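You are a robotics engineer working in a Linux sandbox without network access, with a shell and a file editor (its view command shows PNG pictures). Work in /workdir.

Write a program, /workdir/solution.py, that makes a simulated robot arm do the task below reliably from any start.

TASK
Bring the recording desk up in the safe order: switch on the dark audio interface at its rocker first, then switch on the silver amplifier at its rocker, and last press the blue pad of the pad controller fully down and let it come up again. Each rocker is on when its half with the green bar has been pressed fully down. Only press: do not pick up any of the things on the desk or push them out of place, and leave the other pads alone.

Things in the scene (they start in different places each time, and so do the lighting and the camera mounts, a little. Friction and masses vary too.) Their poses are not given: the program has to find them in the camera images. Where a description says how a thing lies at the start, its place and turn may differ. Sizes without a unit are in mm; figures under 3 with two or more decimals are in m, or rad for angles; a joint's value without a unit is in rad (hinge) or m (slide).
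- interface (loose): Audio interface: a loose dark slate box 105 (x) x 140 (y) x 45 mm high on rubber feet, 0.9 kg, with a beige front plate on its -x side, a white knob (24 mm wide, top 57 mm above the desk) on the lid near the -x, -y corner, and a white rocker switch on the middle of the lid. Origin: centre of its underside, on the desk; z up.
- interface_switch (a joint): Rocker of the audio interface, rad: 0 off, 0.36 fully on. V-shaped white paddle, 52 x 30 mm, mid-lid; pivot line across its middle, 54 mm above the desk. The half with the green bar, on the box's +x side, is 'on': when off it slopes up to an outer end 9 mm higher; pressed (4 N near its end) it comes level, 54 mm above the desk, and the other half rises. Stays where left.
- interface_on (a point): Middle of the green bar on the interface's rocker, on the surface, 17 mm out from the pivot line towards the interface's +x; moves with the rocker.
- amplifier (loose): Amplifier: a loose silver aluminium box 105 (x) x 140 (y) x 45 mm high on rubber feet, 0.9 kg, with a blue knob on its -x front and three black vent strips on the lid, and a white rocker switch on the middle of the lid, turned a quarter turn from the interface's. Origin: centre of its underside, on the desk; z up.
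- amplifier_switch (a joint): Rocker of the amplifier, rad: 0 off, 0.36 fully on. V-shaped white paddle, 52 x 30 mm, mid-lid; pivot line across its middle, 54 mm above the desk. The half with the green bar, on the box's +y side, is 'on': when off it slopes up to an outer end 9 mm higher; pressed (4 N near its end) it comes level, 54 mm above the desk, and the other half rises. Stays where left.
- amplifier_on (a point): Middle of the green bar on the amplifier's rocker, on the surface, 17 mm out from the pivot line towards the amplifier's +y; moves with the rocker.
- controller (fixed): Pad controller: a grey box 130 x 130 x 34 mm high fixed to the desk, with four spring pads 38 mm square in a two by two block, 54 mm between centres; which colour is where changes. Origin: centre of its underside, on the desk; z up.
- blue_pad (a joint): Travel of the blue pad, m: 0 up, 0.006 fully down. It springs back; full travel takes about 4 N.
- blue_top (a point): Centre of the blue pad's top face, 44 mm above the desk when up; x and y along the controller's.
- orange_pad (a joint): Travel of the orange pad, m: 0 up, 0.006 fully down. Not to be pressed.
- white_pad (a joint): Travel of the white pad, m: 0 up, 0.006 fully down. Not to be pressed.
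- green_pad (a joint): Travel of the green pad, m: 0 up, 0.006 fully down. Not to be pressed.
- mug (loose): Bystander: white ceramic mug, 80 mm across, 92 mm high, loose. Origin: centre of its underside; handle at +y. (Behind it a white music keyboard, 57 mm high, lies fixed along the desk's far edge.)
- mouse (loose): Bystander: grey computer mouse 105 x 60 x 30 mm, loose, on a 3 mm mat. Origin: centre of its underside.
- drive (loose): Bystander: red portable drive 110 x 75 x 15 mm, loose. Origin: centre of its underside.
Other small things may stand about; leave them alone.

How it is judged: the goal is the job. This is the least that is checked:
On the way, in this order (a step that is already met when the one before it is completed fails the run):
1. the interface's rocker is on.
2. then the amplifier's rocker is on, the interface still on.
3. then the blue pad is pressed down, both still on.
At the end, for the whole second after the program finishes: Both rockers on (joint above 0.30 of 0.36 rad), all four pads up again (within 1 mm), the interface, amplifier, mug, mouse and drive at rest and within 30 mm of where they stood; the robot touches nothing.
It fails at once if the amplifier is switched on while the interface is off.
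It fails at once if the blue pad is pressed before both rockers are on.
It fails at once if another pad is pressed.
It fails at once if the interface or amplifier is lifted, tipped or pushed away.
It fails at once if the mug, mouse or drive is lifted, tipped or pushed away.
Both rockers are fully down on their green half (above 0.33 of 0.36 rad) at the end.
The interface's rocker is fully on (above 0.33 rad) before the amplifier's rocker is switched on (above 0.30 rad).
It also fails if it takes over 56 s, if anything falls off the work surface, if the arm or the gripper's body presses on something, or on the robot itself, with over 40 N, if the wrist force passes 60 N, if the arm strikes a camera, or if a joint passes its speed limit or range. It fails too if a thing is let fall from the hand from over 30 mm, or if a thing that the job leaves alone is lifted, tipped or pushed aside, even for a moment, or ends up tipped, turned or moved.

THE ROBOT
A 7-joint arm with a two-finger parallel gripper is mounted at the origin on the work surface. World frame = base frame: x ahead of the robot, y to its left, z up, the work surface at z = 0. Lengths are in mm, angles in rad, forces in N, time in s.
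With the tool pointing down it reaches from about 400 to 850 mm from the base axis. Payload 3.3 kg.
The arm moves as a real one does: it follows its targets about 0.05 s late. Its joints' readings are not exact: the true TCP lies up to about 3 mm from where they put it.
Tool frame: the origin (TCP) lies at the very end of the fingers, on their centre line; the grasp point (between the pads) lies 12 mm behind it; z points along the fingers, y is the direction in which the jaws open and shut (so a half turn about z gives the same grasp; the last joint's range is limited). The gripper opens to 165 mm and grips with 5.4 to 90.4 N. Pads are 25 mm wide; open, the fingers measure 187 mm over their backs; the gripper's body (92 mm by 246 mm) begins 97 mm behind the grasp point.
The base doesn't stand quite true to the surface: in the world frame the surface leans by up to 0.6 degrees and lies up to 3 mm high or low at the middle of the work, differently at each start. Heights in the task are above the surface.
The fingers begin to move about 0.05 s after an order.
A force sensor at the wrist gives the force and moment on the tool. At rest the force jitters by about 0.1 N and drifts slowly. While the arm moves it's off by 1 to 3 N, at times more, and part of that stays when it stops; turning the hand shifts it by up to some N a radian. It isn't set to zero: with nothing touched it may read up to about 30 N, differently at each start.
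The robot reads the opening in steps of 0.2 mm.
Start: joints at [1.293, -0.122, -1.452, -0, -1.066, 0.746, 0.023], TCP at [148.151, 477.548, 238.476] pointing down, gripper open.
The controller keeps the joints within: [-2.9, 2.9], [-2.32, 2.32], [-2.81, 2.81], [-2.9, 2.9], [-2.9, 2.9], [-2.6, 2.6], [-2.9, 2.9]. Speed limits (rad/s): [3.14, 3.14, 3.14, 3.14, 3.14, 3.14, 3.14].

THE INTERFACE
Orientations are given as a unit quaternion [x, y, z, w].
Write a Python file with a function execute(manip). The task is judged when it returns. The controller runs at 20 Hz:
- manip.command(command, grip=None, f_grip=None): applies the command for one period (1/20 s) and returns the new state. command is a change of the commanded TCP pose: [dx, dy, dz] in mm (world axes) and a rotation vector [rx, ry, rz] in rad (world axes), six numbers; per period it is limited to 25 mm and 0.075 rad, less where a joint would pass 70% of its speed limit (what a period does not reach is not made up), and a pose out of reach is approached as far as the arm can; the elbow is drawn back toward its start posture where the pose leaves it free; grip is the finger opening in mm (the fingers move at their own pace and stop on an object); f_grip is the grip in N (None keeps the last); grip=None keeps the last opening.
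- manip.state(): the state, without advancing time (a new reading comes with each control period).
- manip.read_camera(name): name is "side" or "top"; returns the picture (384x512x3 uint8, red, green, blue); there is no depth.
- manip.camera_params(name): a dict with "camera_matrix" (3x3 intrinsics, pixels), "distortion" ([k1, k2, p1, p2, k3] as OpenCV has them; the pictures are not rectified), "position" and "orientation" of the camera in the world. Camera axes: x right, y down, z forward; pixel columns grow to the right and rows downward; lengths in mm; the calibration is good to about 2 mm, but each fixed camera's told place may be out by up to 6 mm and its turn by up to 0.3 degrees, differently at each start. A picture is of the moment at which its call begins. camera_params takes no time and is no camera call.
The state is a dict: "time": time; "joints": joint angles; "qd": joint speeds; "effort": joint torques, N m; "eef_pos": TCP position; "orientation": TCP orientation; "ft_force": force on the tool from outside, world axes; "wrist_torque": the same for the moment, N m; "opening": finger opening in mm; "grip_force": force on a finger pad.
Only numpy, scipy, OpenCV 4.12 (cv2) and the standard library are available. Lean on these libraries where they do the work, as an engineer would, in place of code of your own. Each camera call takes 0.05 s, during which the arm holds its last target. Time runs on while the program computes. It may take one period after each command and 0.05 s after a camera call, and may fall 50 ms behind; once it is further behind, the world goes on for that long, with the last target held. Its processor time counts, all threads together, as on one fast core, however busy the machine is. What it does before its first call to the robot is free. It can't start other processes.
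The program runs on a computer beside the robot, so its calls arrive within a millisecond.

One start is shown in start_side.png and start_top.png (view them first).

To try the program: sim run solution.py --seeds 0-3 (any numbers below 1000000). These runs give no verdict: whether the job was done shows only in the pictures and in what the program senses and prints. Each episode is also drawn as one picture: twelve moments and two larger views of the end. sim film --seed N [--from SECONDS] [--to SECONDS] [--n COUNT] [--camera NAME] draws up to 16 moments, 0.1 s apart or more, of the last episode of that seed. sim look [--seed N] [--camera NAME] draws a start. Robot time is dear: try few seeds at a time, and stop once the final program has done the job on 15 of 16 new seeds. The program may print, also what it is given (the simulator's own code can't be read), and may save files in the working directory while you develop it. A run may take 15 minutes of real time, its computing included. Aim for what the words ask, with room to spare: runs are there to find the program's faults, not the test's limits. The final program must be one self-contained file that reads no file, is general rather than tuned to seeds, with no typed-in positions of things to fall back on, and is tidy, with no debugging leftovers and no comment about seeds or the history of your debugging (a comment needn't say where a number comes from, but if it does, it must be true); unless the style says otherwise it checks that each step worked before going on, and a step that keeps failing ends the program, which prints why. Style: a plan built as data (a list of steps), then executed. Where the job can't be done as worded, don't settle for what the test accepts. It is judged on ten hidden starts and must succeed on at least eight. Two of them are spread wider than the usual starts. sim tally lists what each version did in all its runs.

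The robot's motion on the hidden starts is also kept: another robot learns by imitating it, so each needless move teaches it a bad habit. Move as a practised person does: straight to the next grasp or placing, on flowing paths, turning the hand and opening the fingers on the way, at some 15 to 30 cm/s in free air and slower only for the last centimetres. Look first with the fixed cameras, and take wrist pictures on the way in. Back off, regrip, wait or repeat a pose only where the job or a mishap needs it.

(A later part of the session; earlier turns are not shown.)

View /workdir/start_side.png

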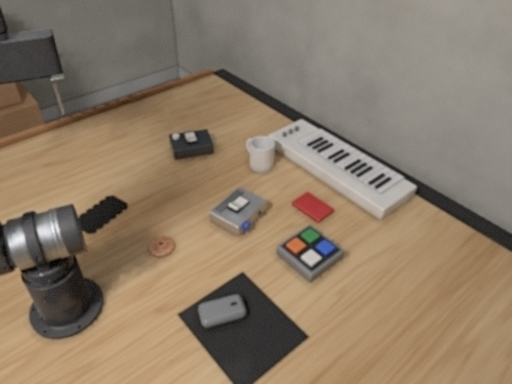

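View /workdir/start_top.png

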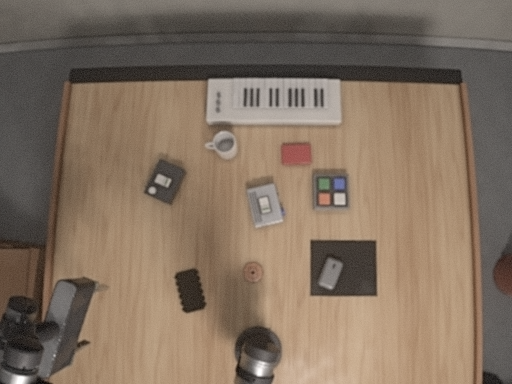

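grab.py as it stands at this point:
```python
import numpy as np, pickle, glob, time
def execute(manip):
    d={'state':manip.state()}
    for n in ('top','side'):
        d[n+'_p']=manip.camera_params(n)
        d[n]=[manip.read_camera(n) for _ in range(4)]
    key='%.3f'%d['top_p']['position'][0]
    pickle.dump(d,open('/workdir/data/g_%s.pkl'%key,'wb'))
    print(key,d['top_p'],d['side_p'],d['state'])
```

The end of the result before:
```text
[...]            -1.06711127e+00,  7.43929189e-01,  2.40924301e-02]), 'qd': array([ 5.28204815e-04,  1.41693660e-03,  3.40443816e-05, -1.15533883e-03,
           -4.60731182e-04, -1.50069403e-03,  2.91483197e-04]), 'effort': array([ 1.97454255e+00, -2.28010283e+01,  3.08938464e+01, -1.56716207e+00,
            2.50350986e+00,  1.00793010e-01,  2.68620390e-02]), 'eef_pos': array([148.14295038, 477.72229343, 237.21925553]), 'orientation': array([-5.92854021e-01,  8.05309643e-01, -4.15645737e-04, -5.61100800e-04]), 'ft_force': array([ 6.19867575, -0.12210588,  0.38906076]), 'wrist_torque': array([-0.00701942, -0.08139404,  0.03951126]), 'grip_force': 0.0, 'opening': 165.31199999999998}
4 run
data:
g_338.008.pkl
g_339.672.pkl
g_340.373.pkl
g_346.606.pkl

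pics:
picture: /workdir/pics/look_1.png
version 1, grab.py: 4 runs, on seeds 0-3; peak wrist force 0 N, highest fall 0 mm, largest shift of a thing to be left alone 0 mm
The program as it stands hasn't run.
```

```bash
cd /workdir; sim run grab.py --seeds 4-19 | grep -E "^seed|^    3" | cut -c1-14 | paste - - > keys.txt; cat keys.txt
cd data; mv g_346.606.pkl s0.pkl; mv g_339.672.pkl s1.pkl; mv g_338.008.pkl s2.pkl; mv g_340.373.pkl s3.pkl; cd ..
python3 - <<'E'
import re,os,pickle,cv2,numpy as np
for l in open('keys.txt'):
    s=re.search(r'seed (\d+)',l).group(1);k=re.search(r'(\d{3}\.\d{3})',l).group(1)
    os.rename(f'data/g_{k}.pkl',f'data/s{s}.pkl')
for c in('top','side'):
    ims=[pickle.load(open(f'data/s{i}.pkl','rb'))[c][0][:,:,::-1] for i in range(20)]
    cv2.imwrite(f'pics/all_{c}.png',np.vstack([np.hstack(ims[i:i+4]) for i in range(0,20,4)]))
E
```

View /workdir/pics/all_top.png

View /workdir/pics/all_side.png

```text
seed 4: ran (1	    337.620 {'
seed 5: ran (1	    339.070 {'
seed 6: ran (1	    375.246 {'
seed 7: ran (1	    319.648 {'
seed 8: ran (1	    365.349 {'
seed 9: ran (1	    348.033 {'
seed 10: ran (	    374.618 {'
seed 11: ran (	    330.747 {'
seed 12: ran (	    339.955 {'
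seed 13: ran (	    370.777 {'
seed 14: ran (	    354.037 {'
seed 15: ran (	    333.960 {'
seed 16: ran (	    341.786 {'
seed 17: ran (	    364.028 {'
seed 18: ran (	    338.673 {'
seed 19: ran (	    355.069 {'
```

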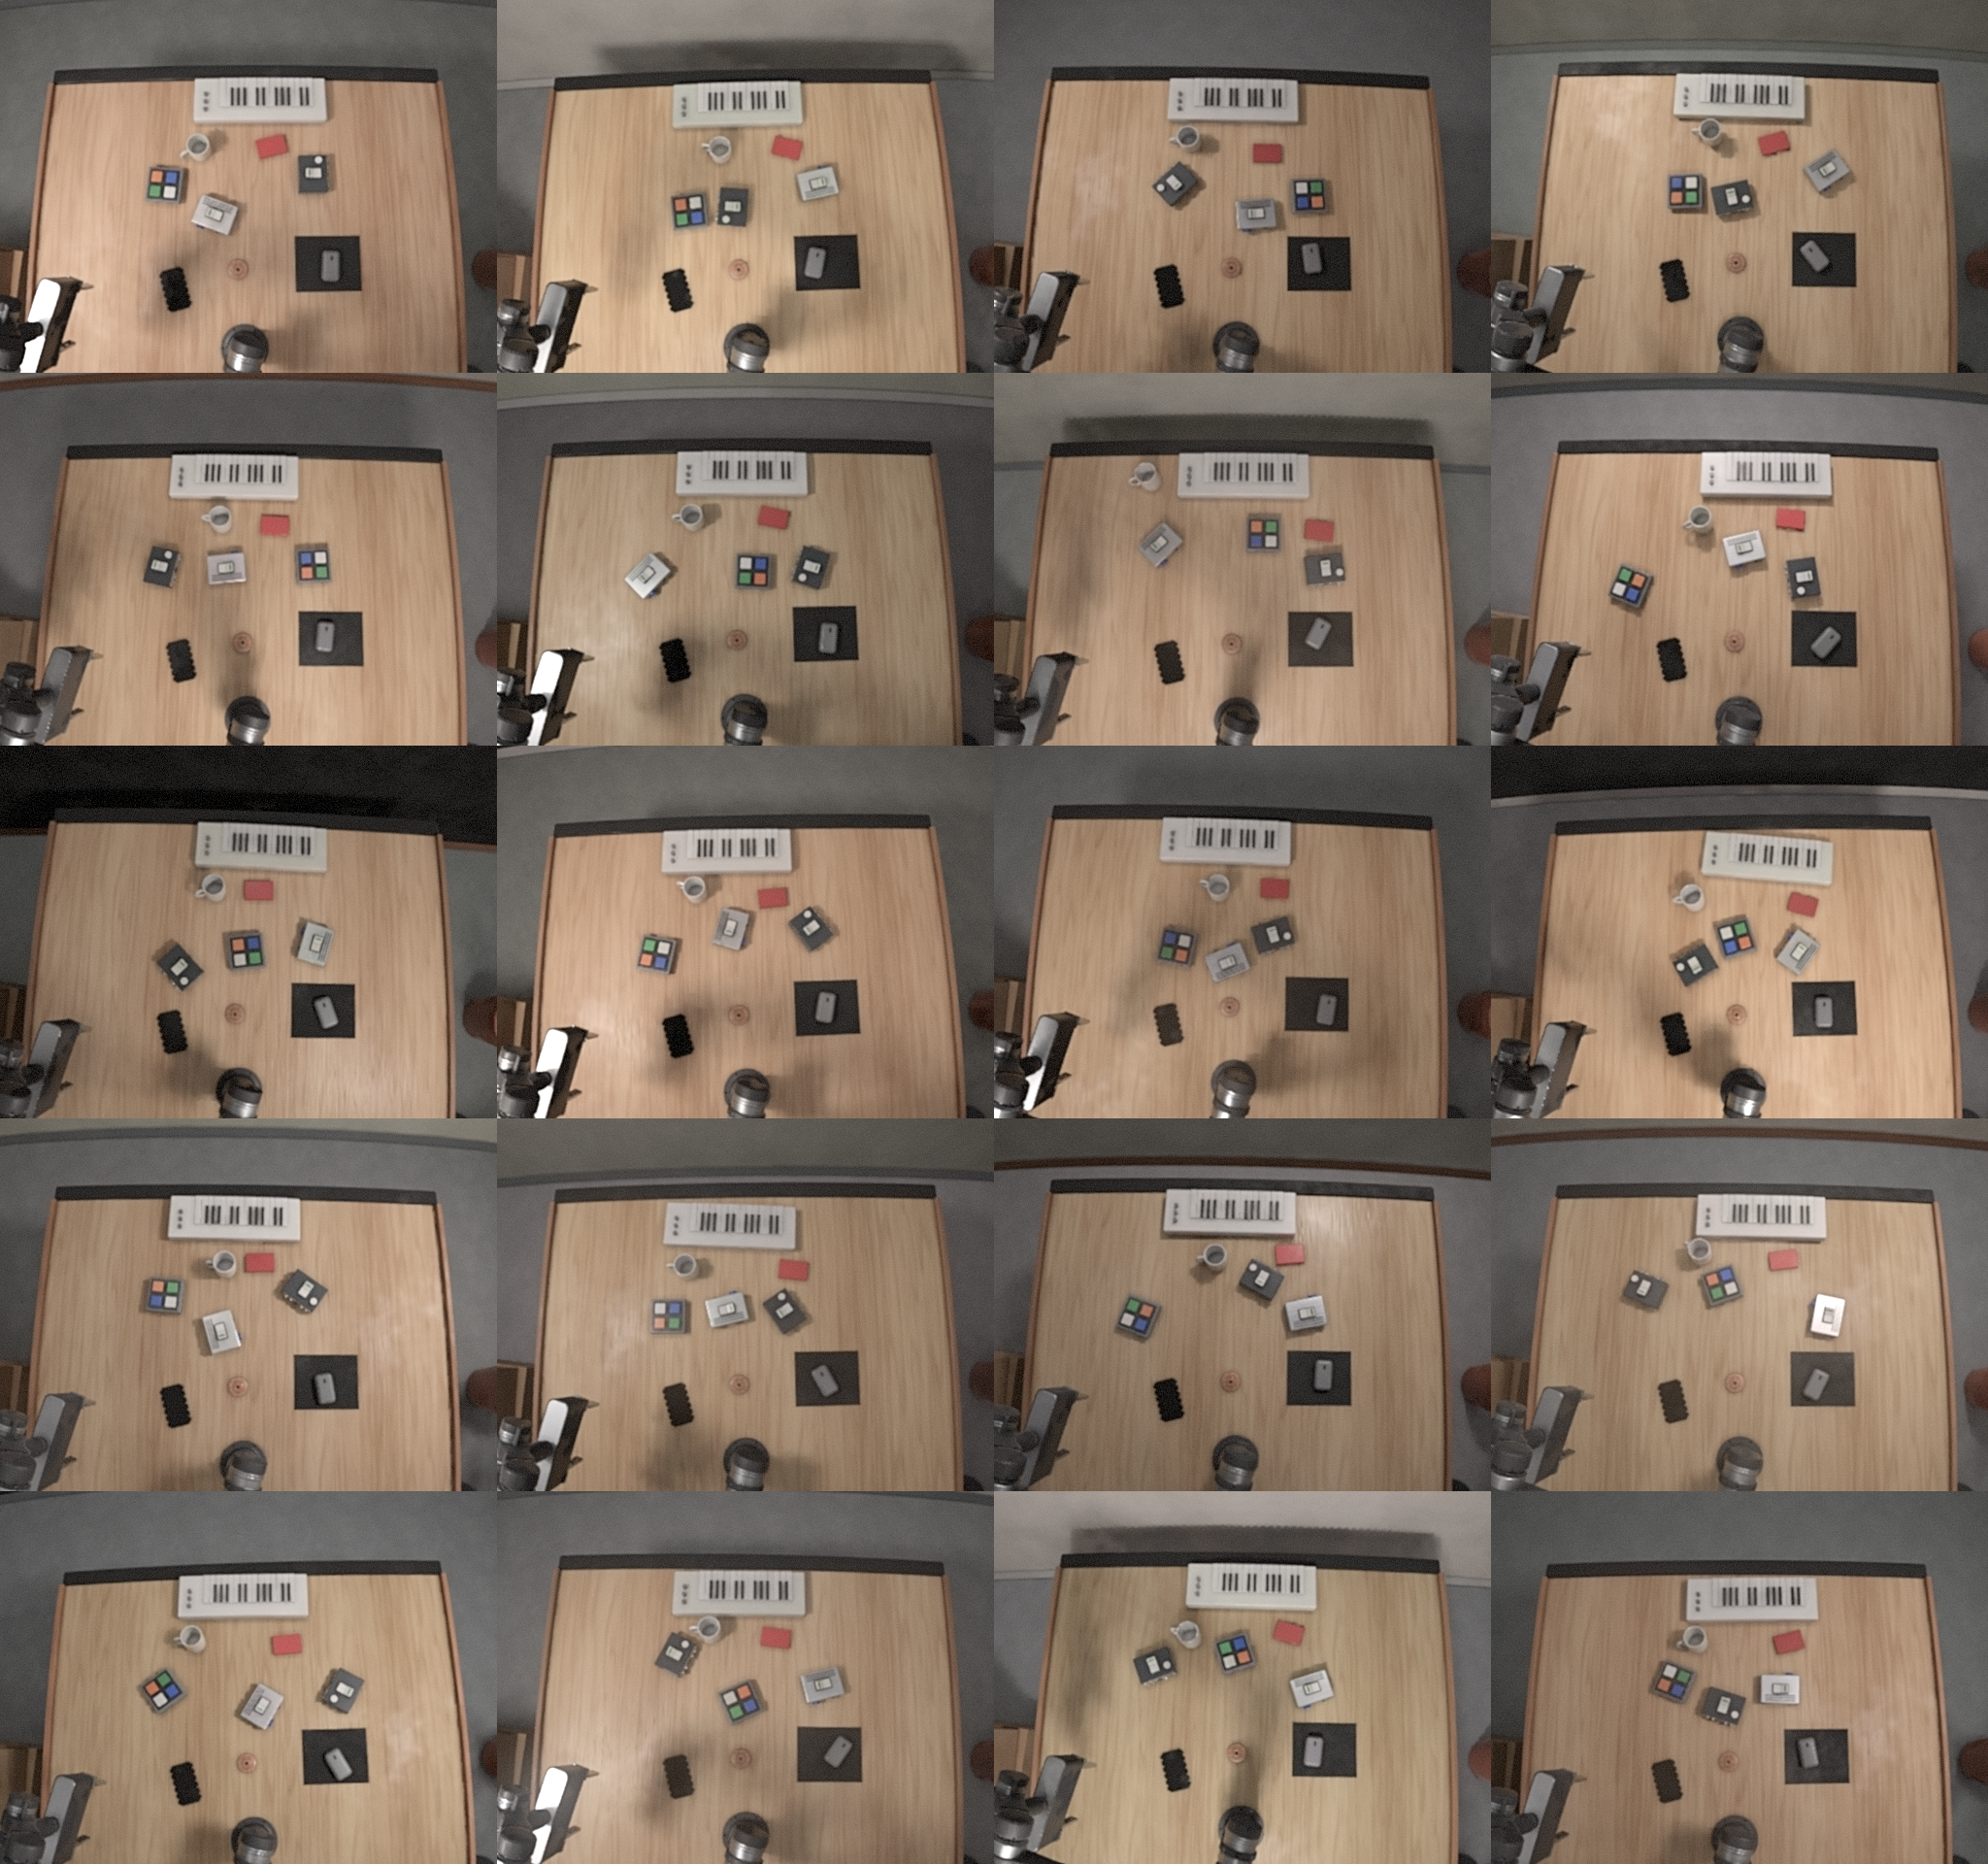

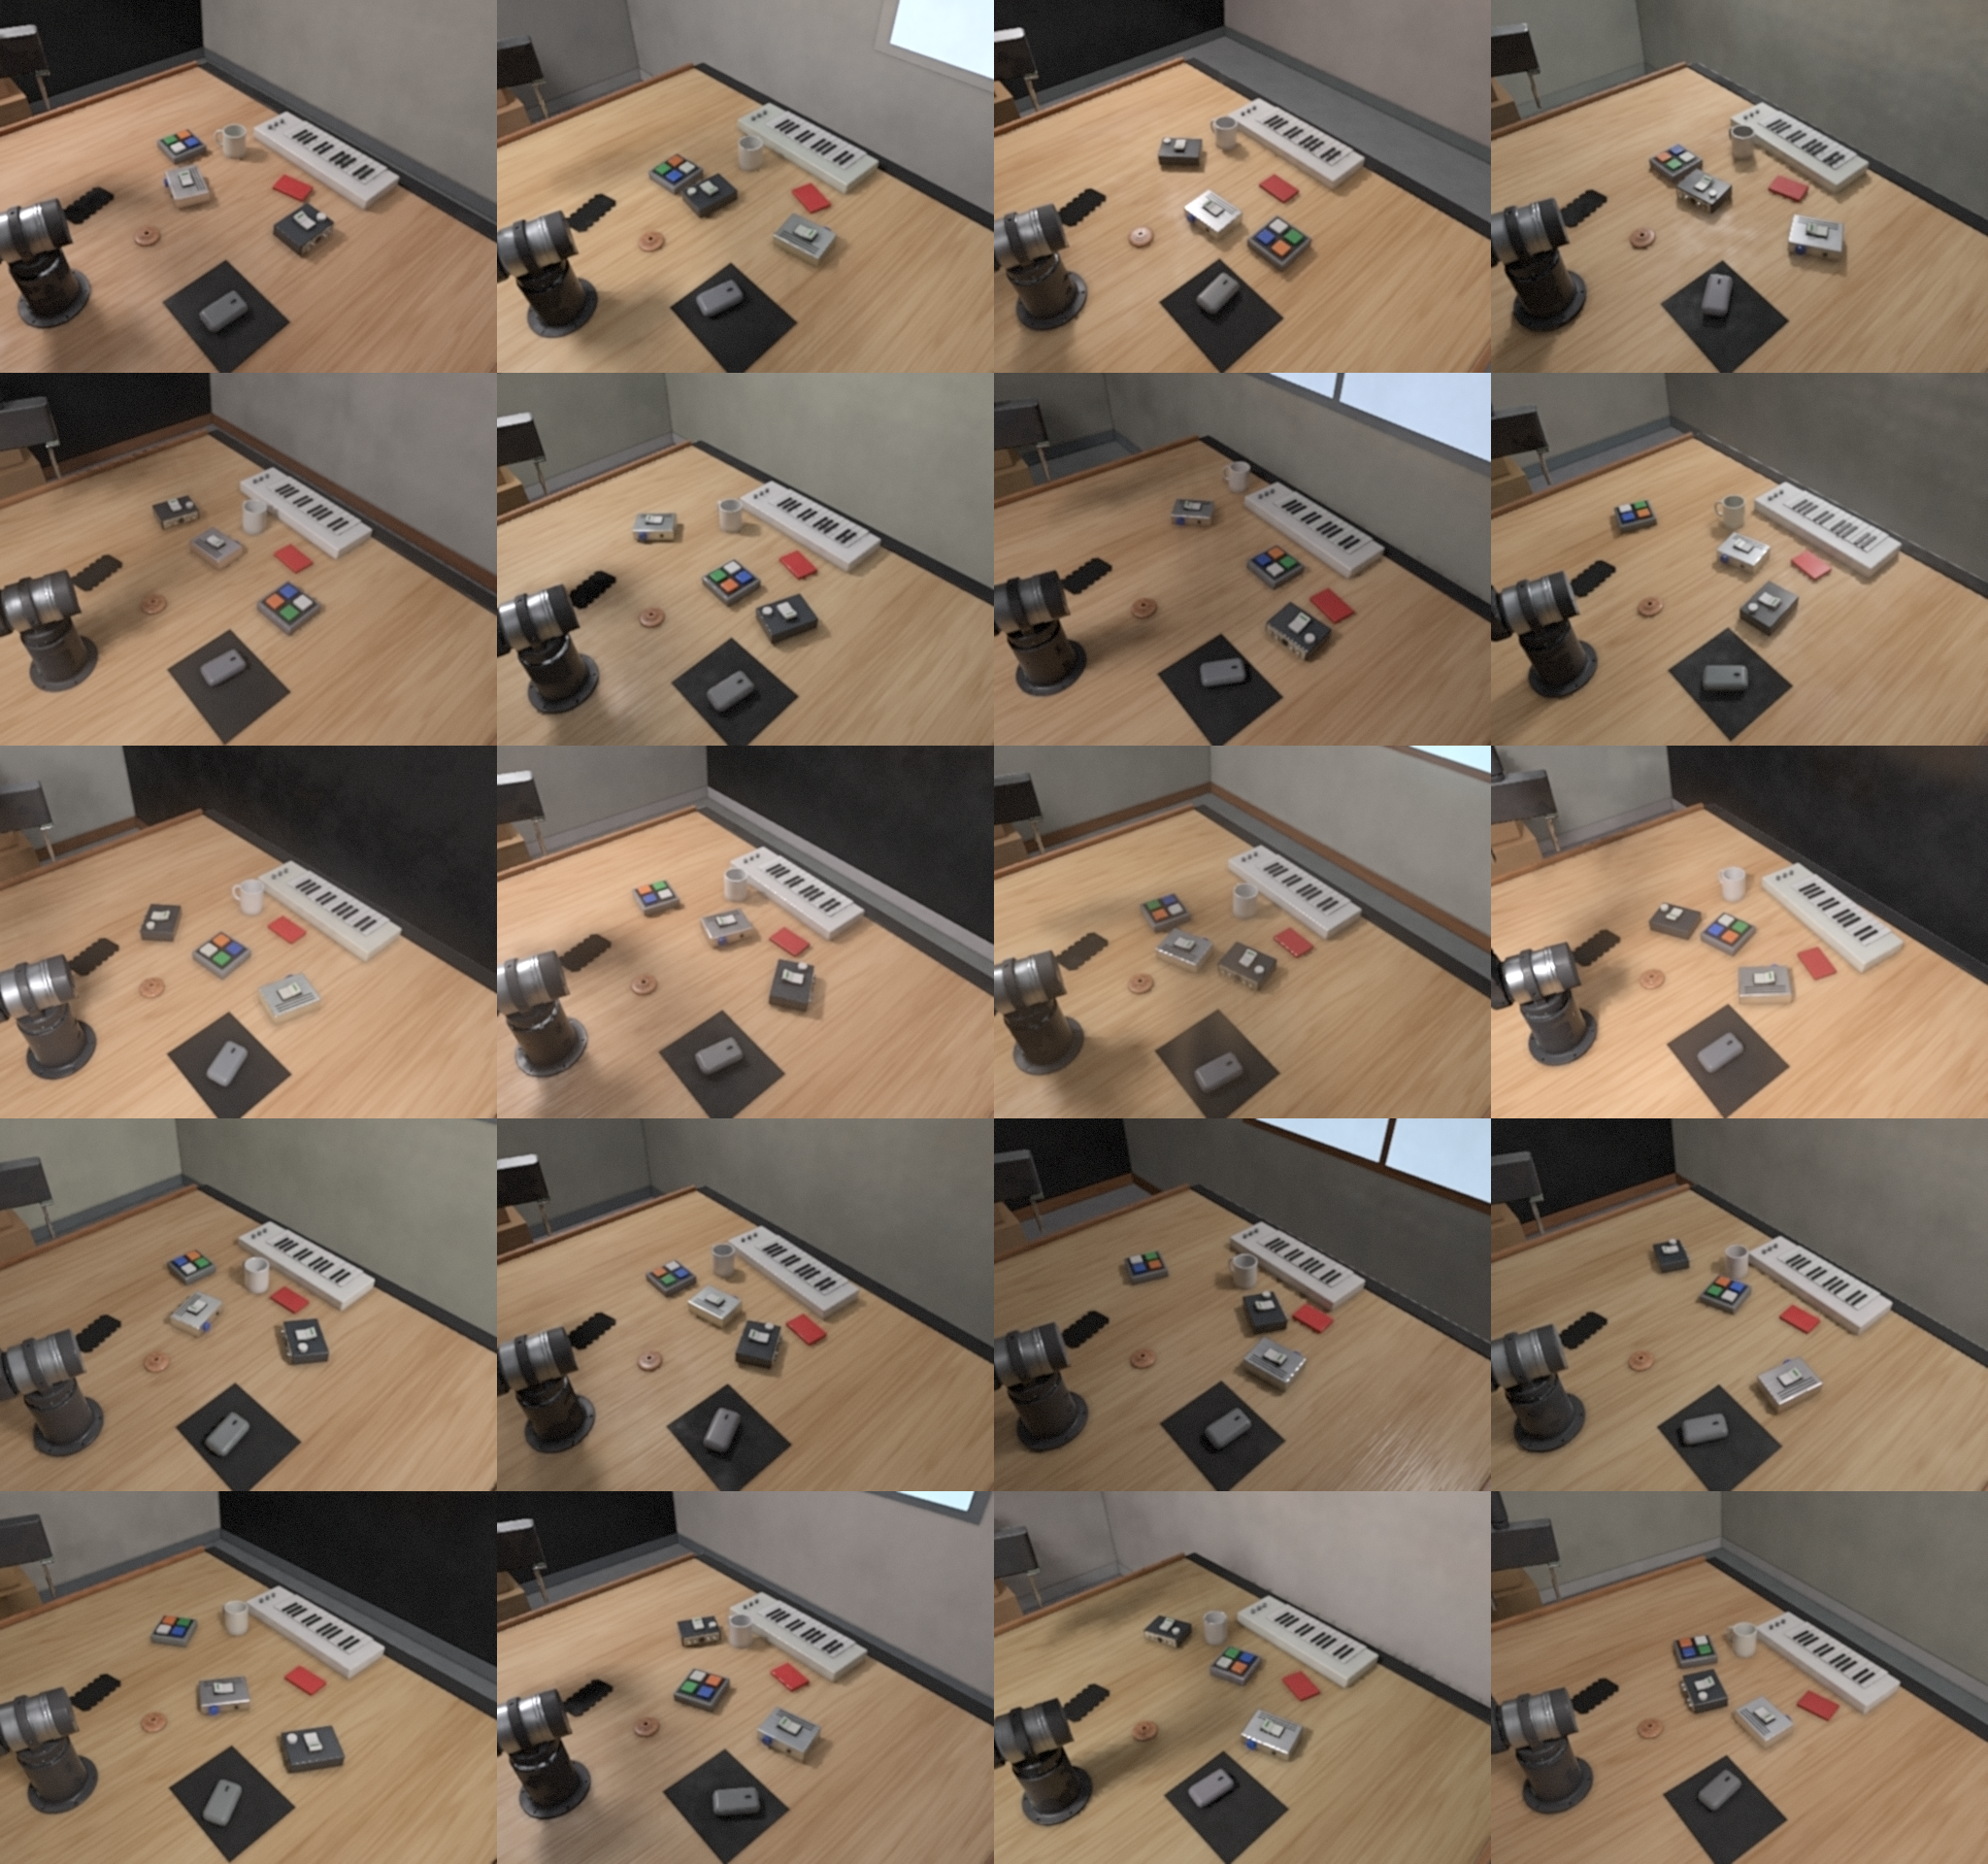

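```bash
cd /workdir; cat > u.py <<'E'
import numpy as np,cv2,pickle
from scipy.spatial.transform import Rotation as R
def load(i): return pickle.load(open(f'/workdir/data/s{i}.pkl','rb'))
def proj(p,P):
    c=(P-p['position'])@R.from_quat(p['orientation']).as_matrix()
    x=c[...,:2]/c[...,2:]; r2=(x**2).sum(-1,keepdims=True)
    x=x*(1+p['distortion'][0]*r2);K=p['camera_matrix']
    return x*K[0,0]+K[:2,2]
def rect(im,p,z,xr,yr,s):
    X,Y=np.meshgrid(np.arange(xr[1],xr[0],-s),np.arange(yr[1],yr[0],-s),indexing='ij')
    uv=proj(p,np.stack([X,Y,X*0+z],-1)).astype(np.float32)
    return cv2.remap(im,uv[...,0],uv[...,1],cv2.INTER_CUBIC)
E
python3 - <<'E'
from u import *
rows=[]
for i in (0,3,15):
    d=load(i)
    for c in('top','side'):
        im=np.mean(d[c],0).astype(np.float32)
        print(np.std(np.array(d[c],float),0,ddof=1).mean())
        rows.append(rect(im,d[c+'_p'],54,(400,750),(-450,450),0.9))
cv2.imwrite('pics/z.png',np.vstack([np.hstack(rows[i:i+2]) for i in (0,2,4)])[:,:,::-1])
E
```

View /workdir/pics/z.png

```text
2.6205996029355245
1.5830909797381776
2.737133026786223
1.4371624314097373
2.5846555995764025
1.588659240287993
[ WARN:0@0.554] global loadsave.cpp:1063 imwrite_ Unsupported depth image for selected encoder is fallbacked to CV_8U.
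```

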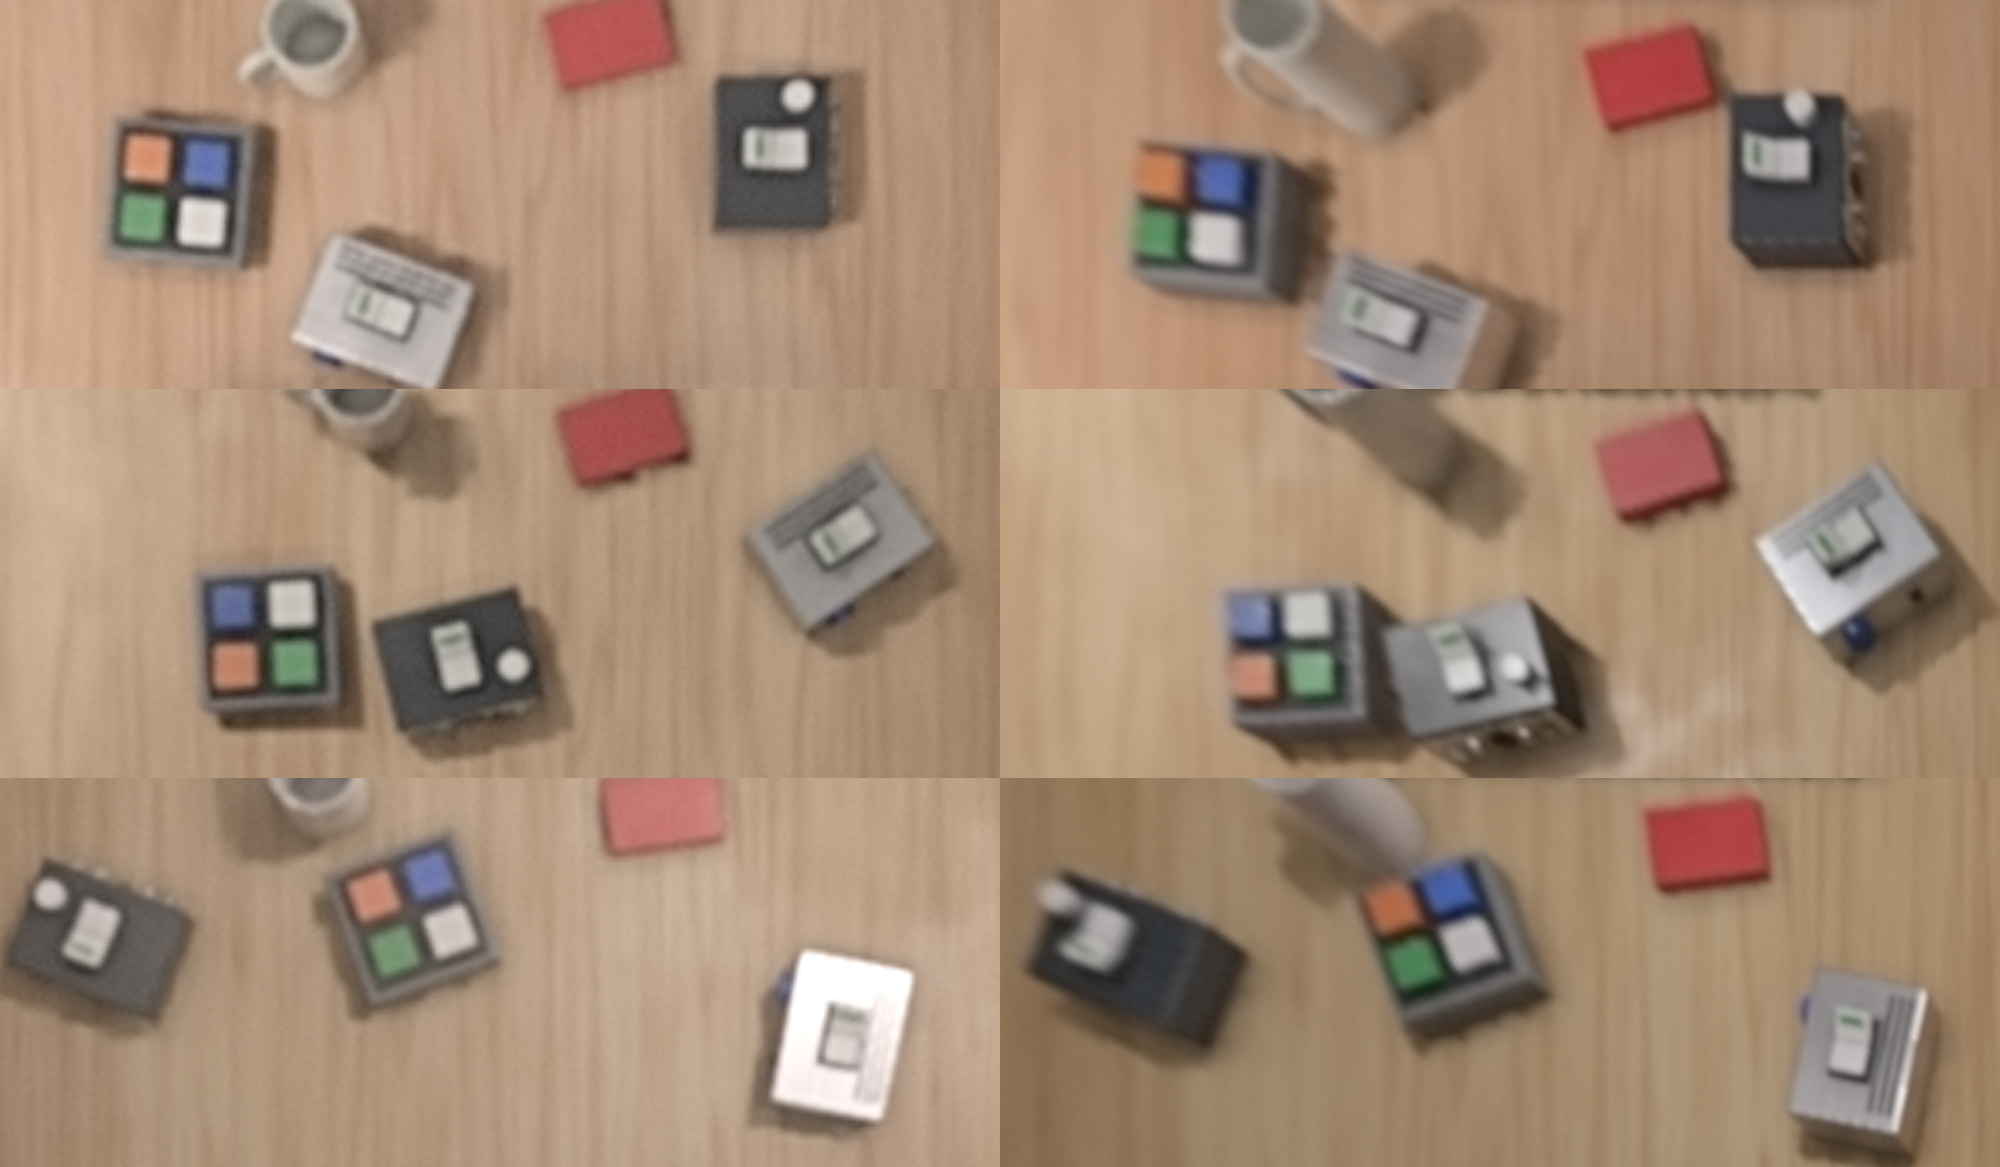

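```bash
cd /workdir; cat > vis.py <<'E'
"""Bring the recording desk up: interface rocker, amplifier rocker, then the blue pad.

The three devices are found by fitting face models to both fixed cameras. The shut
fingers then make one force-guarded press on each. Units: mm, rad, N, s.
"""
from dataclasses import dataclass

import cv2
import numpy as np
from scipy.optimize import least_squares
from scipy.spatial.transform import Rotation

cv2.setNumThreads(1)


class StepFailed(Exception):
    """The job cannot go on; the message says why."""


# ---------------------------------------------------------------- device models

PIVOT_HEIGHT = 54.0
ROCKER_HALF = 26.0
ROCKER_THROW = 0.36
PAD_HEIGHT = 44.0
PAD_TRAVEL = 6.0
PAD_CENTRES = {"pad0": (27, 27), "pad1": (-27, 27), "pad2": (-27, -27), "pad3": (27, -27)}


@dataclass(frozen=True)
class Face:
    name: str
    corners: np.ndarray  # device frame, anticlockwise seen from outside
    shade: float  # rough brightness, the desk being 1


@dataclass(frozen=True)
class Model:
    size: tuple  # of the lid
    height: float  # of the features that fix its place in a picture
    faces: list  # in painting order


def place(points, pose):
    """Points of a frame at pose (x, y, yaw), in the parent frame."""
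    c, s = np.cos(pose[2]), np.sin(pose[2])
    return np.asarray(points, float) @ [[c, s, 0], [-s, c, 0], [0, 0, 1]] + [pose[0], pose[1], 0]


def rectangle(x, y, size_x, size_y, z):
    signs = np.array([[1, 1, 0], [-1, 1, 0], [-1, -1, 0], [1, -1, 0]])
    return signs * [size_x / 2, size_y / 2, 0] + [x, y, z]


def disc(x, y, radius, z):
    a = np.linspace(0, 2 * np.pi, 12, endpoint=False)
    return np.column_stack([x + radius * np.cos(a), y + radius * np.sin(a), np.full(len(a), z)])


def prism(name, top, base_height, shade):
    """The walls and the top face of an upright solid."""
    walls = [Face(f"{name} wall {4 * i // len(top)}",
                  np.array([b, a, [*a[:2], base_height], [*b[:2], base_height]]), shade)
             for i, (a, b) in enumerate(zip(top, np.roll(top, -1, axis=0)))]
    return walls + [Face(name, top, shade)]


def rocker(turn):
    """A rocker that is off, with its green half towards the angle `turn`."""
    def raised(corners):
        return Rotation.from_euler("y", -ROCKER_THROW).apply(corners) + [0, 0, PIVOT_HEIGHT]

    middle = ROCKER_HALF / 2
    off = prism("off half", rectangle(-middle, 0, ROCKER_HALF, 30, PIVOT_HEIGHT), 49, 1.0)
    on = prism("on half", raised(rectangle(middle, 0, ROCKER_HALF, 30, 0)), 54, 1.0)
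    faces = [*prism("bezel", rectangle(0, 0, 62, 40, 48), 45, 0.2), *off[:-1], *on[:-1], off[-1], on[-1],
             Face("bar", raised(rectangle(17, 0, 5, 18, 0)), 0.6)]
    return [Face(f.name, place(f.corners, (0, 0, turn)), f.shade) for f in faces]


ROCKER_TURN = {"interface": 0.0, "amplifier": np.pi / 2}
MODELS = {
    "interface": Model((105, 140), PIVOT_HEIGHT, [
        *prism("lid", rectangle(0, 0, 105, 140, 45), 3, 0.35),
        *rocker(ROCKER_TURN["interface"]),
        *prism("knob", disc(-22, -48, 12, 57), 45, 1.05)]),
    "amplifier": Model((105, 140), PIVOT_HEIGHT, [
        *prism("lid", rectangle(0, 0, 105, 140, 45), 3, 0.9),
        *[Face("vent", rectangle(x, 0, 3, 110, 45), 0.3) for x in (26, 34, 42)],
        *rocker(ROCKER_TURN["amplifier"])]),
    "controller": Model((130, 130), PAD_HEIGHT, [
        *prism("lid", rectangle(0, 0, 130, 130, 34), 0, 0.6),
        Face("well", rectangle(0, 0, 110, 110, 35), 0.25),
        *[face for name, centre in PAD_CENTRES.items()
          for face in prism(name, rectangle(*centre, 38, 38, PAD_HEIGHT), 35, 0.95)]]),
}


# ---------------------------------------------------------------- seeing

SEARCH_AREA = ((250, 900), (-620, 620))
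SEARCH_CELL = 4.0
SEARCH_TURNS = np.radians(np.arange(0, 360, 10))


class View:
    """An averaged picture from a fixed camera, with its calibration."""

    def __init__(self, manip, name, frames=2):
        params = manip.camera_params(name)
        self.matrix = np.asarray(params["camera_matrix"], float)
        self.distortion = np.asarray(params["distortion"], float)
        self.position = np.asarray(params["position"], float)
        self.axes = Rotation.from_quat(params["orientation"]).as_matrix()
        self.picture = np.mean([manip.read_camera(name) for _ in range(frames)], axis=0, dtype=np.float32)

    def project(self, points, shift=(0, 0, 0), turn=(0, 0, 0)):
        """Pixels of world points, with an optional correction of the camera's mount."""
        local = (np.reshape(points, (-1, 3)) - self.position - shift) @ self.axes
        return cv2.projectPoints(local, np.array(turn, float), np.zeros(3), self.matrix, self.distortion)[0][:, 0]

    def plane_map(self, corner, yaw, cell, shape):
        """Pixels of a level grid whose columns run along `yaw` from the world point `corner`."""
        steps = place(np.eye(3)[:2] * cell, (0, 0, yaw))
        to_ray = self.axes.T @ np.column_stack([*steps, corner - self.position])
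        return cv2.initUndistortRectifyMap(self.matrix, self.distortion, np.linalg.inv(to_ray), np.eye(3),
                                           shape, cv2.CV_32FC2)[0]


def fill(canvas, corners, value):
    cv2.fillConvexPoly(canvas, np.round(corners * 16).astype(np.int32), value, shift=4)


def search_template(model, yaw, cells=45, fine=4):
    """The device from straight above on bare desk, as (brightness, not-wood) channels."""
    canvas = np.full((cells * fine, cells * fine, 2), (1, 0), np.float32)
    for face in model.faces:
        if "wall" not in face.name:
            corners = place(face.corners, (0, 0, yaw))[:, :2]
            fill(canvas, corners * fine / SEARCH_CELL + (cells * fine - 1) / 2, (face.shade, 0.4))
    return cv2.GaussianBlur(cv2.resize(canvas, (cells, cells), interpolation=cv2.INTER_AREA), (0, 0), 0.7)


TEMPLATES = {name: [(yaw, search_template(model, yaw)) for yaw in SEARCH_TURNS[:9 if name == "controller" else 18]]
             for name, model in MODELS.items()}


def search_map(view):
    """The desk from straight above, in the channels of search_template."""
    low, high = np.array(SEARCH_AREA, float).T
    shape = tuple(int(n) for n in (high - low) / SEARCH_CELL)
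    grid = view.plane_map(np.append(low, 45), 0, SEARCH_CELL, shape)
    desk = cv2.remap(view.picture, grid, None, cv2.INTER_LINEAR, borderMode=cv2.BORDER_REPLICATE) + 1
    brightness = desk.max(axis=2)
    tint = desk / desk.sum(axis=2, keepdims=True)
    wood = np.median(tint[::4, ::4], axis=(0, 1))
    not_wood = np.linalg.norm(tint - wood, axis=2) / np.linalg.norm(wood - 1 / 3)
    return np.dstack([np.minimum(brightness / np.median(brightness), 1.1),
                      0.4 * np.clip(2.5 * (not_wood - 0.25), 0, 1)]).astype(np.float32)


def candidates(desk, name, count=3):
    """The likeliest rough poses of a device, best first; each is open to a half turn."""
    yaws, templates = zip(*TEMPLATES[name])
    scores = np.array([cv2.matchTemplate(desk, t, cv2.TM_CCOEFF_NORMED) for t in templates])
    best = scores.max(axis=0)
    for _ in range(count):
        _, sc, _, (col, row) = cv2.minMaxLoc(best)
        xy = np.array(SEARCH_AREA)[:, 0] + (np.array([col, row]) + len(templates[0]) // 2) * SEARCH_CELL
        yield np.append(xy, yaws[scores[:, row, col].argmax()]), sc
        cv2.circle(best, (col, row), 15, -1, cv2.FILLED)


@dataclass(frozen=True)
class Fit:
    pose: np.ndarray
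    misfit: float  # share of the lid's picture variance that the model leaves unexplained
    colours: dict  # of the faces, by name


def fit_model(view, model, start, free_yaw=True, cell=2.5, fine=5):
    """Refine a pose in one view. The faces' colours are left free, so glare does no harm."""
    shape = tuple(int((side - 10) / cell) + 1 for side in model.size)
    corner = [*(1 - np.array(shape)) * cell / 2, model.height]

    def lid_map(pose):
        return view.plane_map(place(corner, pose), pose[2], cell, shape)

    grid = lid_map(start)
    origin = np.floor(grid.min(axis=(0, 1))) - 4
    size = (np.ceil(grid.max(axis=(0, 1))) + 5 - origin).astype(int)
    names = ["desk", *dict.fromkeys(face.name for face in model.faces)]
    labels = np.zeros(size[::-1] * fine, np.uint8)
    for face in model.faces:
        p = place(face.corners, start)
        if np.linalg.det([p[1] - p[0], p[2] - p[1], view.position - p[0]]) > 0:
            fill(labels, (view.project(p) - origin + 0.5) * fine - 0.5, names.index(face.name))
    cover = []
    for i in range(len(names)):
        share = cv2.resize((labels == i).astype(np.float32), tuple(size), interpolation=cv2.INTER_AREA)
        cover.append(cv2.remap(cv2.GaussianBlur(share, (0, 0), 0.7), grid - origin, None, cv2.INTER_CUBIC).ravel())
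    cover = np.array(cover, float).T
    solver = np.linalg.solve(cover.T @ cover + 1e-3 * np.eye(len(names)), cover.T)

    def moved(change):
        return start + np.pad(change, (0, 3 - len(change))) * [1, 1, 0.02]

    def seen(change):
        return cv2.remap(view.picture, lid_map(moved(change)), None, cv2.INTER_CUBIC).reshape(-1, 3)

    def residual(change):
        pixels = seen(change)
        return (pixels - cover @ (solver @ pixels)).ravel()

    def jacobian(change):
        return np.column_stack([residual(change + d) - residual(change - d) for d in 0.5 * np.eye(len(change))])

    result = least_squares(residual, np.zeros(3 if free_yaw else 2), jacobian, method="lm", ftol=1e-3, max_nfev=12)
    pixels = seen(result.x)
    return Fit(moved(result.x), np.mean(result.fun ** 2) / (pixels.var(axis=0).mean() + 1e-6),
               dict(zip(names, solver @ pixels)))
E
cat > t1.py <<'E'
from u import *
import vis,time
from vis import *
class M:
    def __init__(s,d): s.d=d;s.i=0
    def camera_params(s,n): return s.d[n+'_p']
    def read_camera(s,n): s.i+=1;return s.d[n][s.i%len(s.d[n])]
if __name__=='__main__':
  acc={n:[] for n in MODELS}
  np.set_printoptions(precision=2,suppress=True,linewidth=200)
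  for i in range(20):
    m=M(load(i));top=View(m,'top');side=View(m,'side');t=time.process_time()
    desk=search_map(top)
    for n,mod in MODELS.items():
        c=list(candidates(desk,n))
        fs=sorted([fit_model(top,mod,c[0][0]+[0,0,a]) for a in (0,np.pi)],key=lambda f:f.misfit)
        f=fit_model(top,mod,fs[0].pose); g=fit_model(side,mod,f.pose,False)
        print(i,n[:4],np.array([x[1] for x in c]),f.pose,np.array([f.misfit,fs[1].misfit,g.misfit]),(g.pose-f.pose)[:2],f.colours.get('bar'))
        z={'controller':38}.get(n,50)
        acc[n].append(cv2.remap(top.picture,top.plane_map(place([-80,-80,z],f.pose),f.pose[2],.25,(640,640)),None,cv2.INTER_CUBIC))
    print('t',time.process_time()-t)
  im=np.hstack([np.mean(a,0) for a in acc.values()]).clip(0,255).astype(np.uint8)
  im[::40,::4]=(255,0,0);im[::4,::40]=(255,0,0)
  cv2.imwrite('pics/z.png',im[:,:,::-1])
E
OMP_NUM_THREADS=1 python3 t1.py
```

View /workdir/pics/z.png

```text
0 inte [0.9  0.59 0.53] [ 616.64 -247.46    1.59] [0.03 0.36 0.08] [-9.91 -3.24] [113.4  118.62 103.76]
0 ampl [0.73 0.61 0.59] [ 600.81 -252.33    4.7 ] [0.49 0.67 0.44] [-10.33  -2.33] [172.29 166.48 160.94]
0 cont [0.75 0.57 0.43] [582.1  296.19  -0.09] [0.03 0.04 0.03] [-7.99 -1.29] None
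t 0.381743701
1 inte [0.85 0.57 0.53] [493.28  48.98   4.62] [0.03 0.35 0.14] [  1.14 -16.6 ] [106.19 118.1   96.41]
1 ampl [0.71 0.68 0.59] [504.22  51.22   4.62] [0.58 0.63 0.57] [ 1.82 -9.  ] [23.1  23.43 26.18]
1 cont [0.87 0.58 0.48] [482.14 210.33   0.12] [0.05 0.05 0.04] [  1.93 -17.7 ] None
t 0.3927880330000001
2 inte [0.75 0.67 0.59] [580.38 237.8    3.94] [0.04 0.32 0.1 ] [-1.14  6.54] [113.96 119.12 105.4 ]
2 ampl [0.8  0.69 0.61] [474.11 -62.57   0.09] [0.2  0.43 0.19] [-1.78  4.37] [84.17 90.3  77.31]
2 cont [0.83 0.6  0.58] [ 546.36 -259.31    0.05] [0.04 0.04 0.03] [-1.8  4.6] None
t 0.3751698830000001
3 inte [0.84 0.62 0.57] [510.18  40.17   0.26] [0.06 0.38 0.35] [-4.23 -5.72] [110.44 116.78 100.48]
3 ampl [0.79 0.67 0.62] [ 618.2  -309.1     0.58] [0.12 0.41 0.37] [-3.01  0.63] [89.92 97.25 80.05]
3 cont [0.72 0.62 0.57] [530.57 215.     0.06] [0.04 0.04 0.03] [-3.76 -5.24] None
t 0.357848183
4 inte [0.87 0.53 0.5 ] [539.91 332.31   1.37] [0.03 0.32 0.04] [-1.94  0.37] [111.81 118.35 103.11]
4 ampl [0.7  0.65 0.65] [551.13 327.5    4.5 ] [0.5  0.58 0.42] [4.14 3.92] [17.37 18.3  19.3 ]
4 cont [0.86 0.54 0.46] [ 551.17 -233.45    3.19] [0.04 0.04 0.03] [1.94 0.93] None
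t 0.3793031980000001
5 inte [0.84 0.59 0.51] [ 526.93 -248.31    4.38] [0.03 0.33 0.08] [ 0.42 -0.83] [ 94.46 103.53  88.23]
5 ampl [0.69 0.63 0.55] [ 516.81 -240.19    1.21] [0.49 0.58 0.39] [ 0.29 -9.85] [-8.81 -6.78 -5.35]
5 cont [0.86 0.58 0.52] [517.34 -36.21  -0.06] [0.03 0.03 0.03] [1.09 0.88] None
t 0.38543572500000023
6 inte [0.86 0.6  0.55] [ 544.48 -315.43    0.13] [0.03 0.33 0.05] [4.52 7.96] [113.87 118.26 101.94]
6 ampl [0.82 0.71 0.57] [624.94 290.53   0.79] [0.12 0.45 0.06] [9.67 9.16] [85.83 89.59 75.11]
6 cont [0.86 0.58 0.57] [669.93 -91.72  -0.01] [0.03 0.03 0.02] [6.39 7.06] None
t 0.36023707599999977
7 inte [0.86 0.58 0.54] [ 506.66 -222.37    4.89] [0.04 0.33 0.21] [-3.44  6.01] [113.73 121.66 106.93]
7 ampl [0.72 0.55 0.53] [ 511.87 -219.53    4.81] [0.59 0.63 0.65] [-0.49  3.22] [-21.93 -22.01 -19.73]
7 cont [0.77 0.55 0.44] [459.89 410.62   4.38] [0.05 0.05 0.03] [-1.14  8.27] None
t 0.37293083000000005
8 inte [0.85 0.57 0.51] [434.08 220.41   5.5 ] [0.03 0.34 0.07] [-4.25 -8.42] [ 93.34 101.05  82.48]
8 ampl [0.69 0.61 0.61] [440.6  233.53   5.47] [0.5  0.63 0.47] [-2.71 -7.13] [51.97 53.82 56.26]
8 cont [0.87 0.58 0.52] [497.74 -14.74   0.14] [0.04 0.04 0.03] [-4.24 -6.89] None
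t 0.38308774199999984
9 inte [0.9  0.61 0.61] [ 586.78 -246.53    2.2 ] [0.04 0.35 0.09] [-14.41   1.49] [113.77 117.58 100.37]
9 ampl [0.76 0.71 0.57] [594.31  49.18   1.26] [0.12 0.42 0.09] [-14.83   0.88] [116.3  121.45 103.59]
9 cont [0.76 0.61 0.59] [507.39 326.93   4.51] [0.04 0.05 0.03] [-16.14  -0.67] None
t 0.3643425709999999
10 inte [0.9  0.6  0.56] [ 539.89 -126.96    0.35] [0.02 0.33 0.05] [-1.4   7.98] [101.42 105.39  92.61]
10 ampl [0.73 0.71 0.66] [433.88  34.69   3.55] [0.16 0.42 0.1 ] [-0.77  9.47] [104.73 108.52  95.64]
10 cont [0.83 0.53 0.49] [487.9  226.12   1.4 ] [0.04 0.05 0.03] [-1.39 11.13] None
t 0.36988933599999996
11 inte [0.85 0.65 0.53] [442.63 170.11   3.69] [0.03 0.33 0.05] [7.18 1.75] [117.   124.41 105.23]
11 ampl [0.71 0.69 0.61] [ 488.43 -205.51    4.07] [0.11 0.42 0.1 ] [ 7.88 -0.16] [126.9  134.59 113.94]
11 cont [0.86 0.64 0.59] [543.74  23.66   0.29] [0.04 0.04 0.02] [7.49 0.94] None
t 0.36161201700000056
12 inte [0.78 0.55 0.49] [ 624.26 -218.02    5.67] [0.04 0.36 0.08] [-3.33  5.65] [124.33 132.05 116.38]
12 ampl [0.71 0.65 0.55] [ 630.68 -201.85    5.56] [0.45 0.6  0.53] [-0.11  3.77] [109.33 109.96 112.04]
12 cont [0.74 0.58 0.38] [605.06 299.92   3.06] [0.04 0.04 0.03] [-9.91  2.55] None
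t 0.3843365329999999
13 inte [0.88 0.6  0.52] [ 541.63 -141.03    2.17] [0.03 0.31 0.08] [-10.15  -3.19] [109.54 113.38 101.01]
13 ampl [0.7  0.64 0.55] [ 531.32 -154.6     5.24] [0.44 0.52 0.4 ] [-9.62 -2.76] [167.62 162.19 158.12]
13 cont [0.74 0.55 0.48] [528.75 287.53   3.13] [0.06 0.06 0.02] [-9.64 -3.39] None
t 0.3856880949999999
14 inte [0.76 0.62 0.52] [643.99 -76.75   2.67] [0.04 0.3  0.07] [-2.28 -6.29] [129.78 133.9  120.32]
14 ampl [0.65 0.56 0.56] [638.97 -89.18   2.61] [0.48 0.58 0.44] [ 0.08 -0.18] [61.63 61.42 62.85]
14 cont [0.82 0.57 0.46] [499.4  373.95   1.24] [0.04 0.04 0.03] [ -3.36 -13.34] None
t 0.3668842029999997
15 inte [0.8  0.53 0.45] [609.61 367.94   2.79] [0.05 0.34 0.05] [-4.23 -6.83] [127.76 131.64 115.6 ]
15 ampl [0.7  0.53 0.53] [605.48 377.73   6.01] [0.47 0.6  0.44] [ 2.77 -4.76] [18.79 12.79 10.77]
15 cont [0.79 0.57 0.46] [631.14  80.54   0.36] [0.04 0.04 0.05] [-6.28 -6.77] None
t 0.3592772740000001
16 inte [0.79 0.53 0.49] [ 522.7  -344.55    4.19] [0.05 0.34 0.06] [9.07 6.61] [140.22 146.85 133.  ]
16 ampl [0.72 0.7  0.61] [ 530.49 -344.63    4.1 ] [0.54 0.55 0.71] [ 3.9  -0.49] [11.92 11.8  12.38]
16 cont [0.85 0.62 0.49] [541.02 326.07   0.63] [0.04 0.03 0.02] [3.45 4.19] None
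t 0.3770327550000001
17 inte [0.82 0.63 0.55] [637.88 278.75   1.14] [0.04 0.34 0.05] [ 4.32 -3.84] [122.92 129.57 110.84]
17 ampl [0.83 0.68 0.59] [ 534.08 -261.29    0.26] [0.14 0.43 0.07] [ 4.96 -7.33] [ 97.5  103.13  84.96]
17 cont [0.83 0.56 0.53] [467.03  34.5    0.44] [0.04 0.04 0.02] [ 3.97 -5.75] None
t 0.3534013680000001
18 inte [0.84 0.54 0.53] [586.64 341.87   0.41] [0.03 0.27 0.08] [ 1.99 12.17] [117.79 126.48 109.39]
18 ampl [0.67 0.61 0.6 ] [588.36 329.21   3.53] [0.44 0.66 0.43] [-0.12 12.78] [2.01 3.51 5.76]
18 cont [0.87 0.55 0.44] [640.3   43.17   0.32] [0.03 0.04 0.03] [2.3  8.29] None
t 0.3649667809999997
19 inte [0.84 0.53 0.52] [477.81  44.09   5.99] [0.04 0.36 0.07] [-1.21 -1.76] [102.83 107.49  92.89]
19 ampl [0.73 0.64 0.62] [479.18  63.24   5.91] [0.41 0.59 0.51] [0.2  0.13] [97.49 94.47 93.21]
19 cont [0.82 0.55 0.46] [567.01 230.32   1.19] [0.04 0.04 0.03] [ 0.22 -1.22] None
t 0.36483048100000026
```

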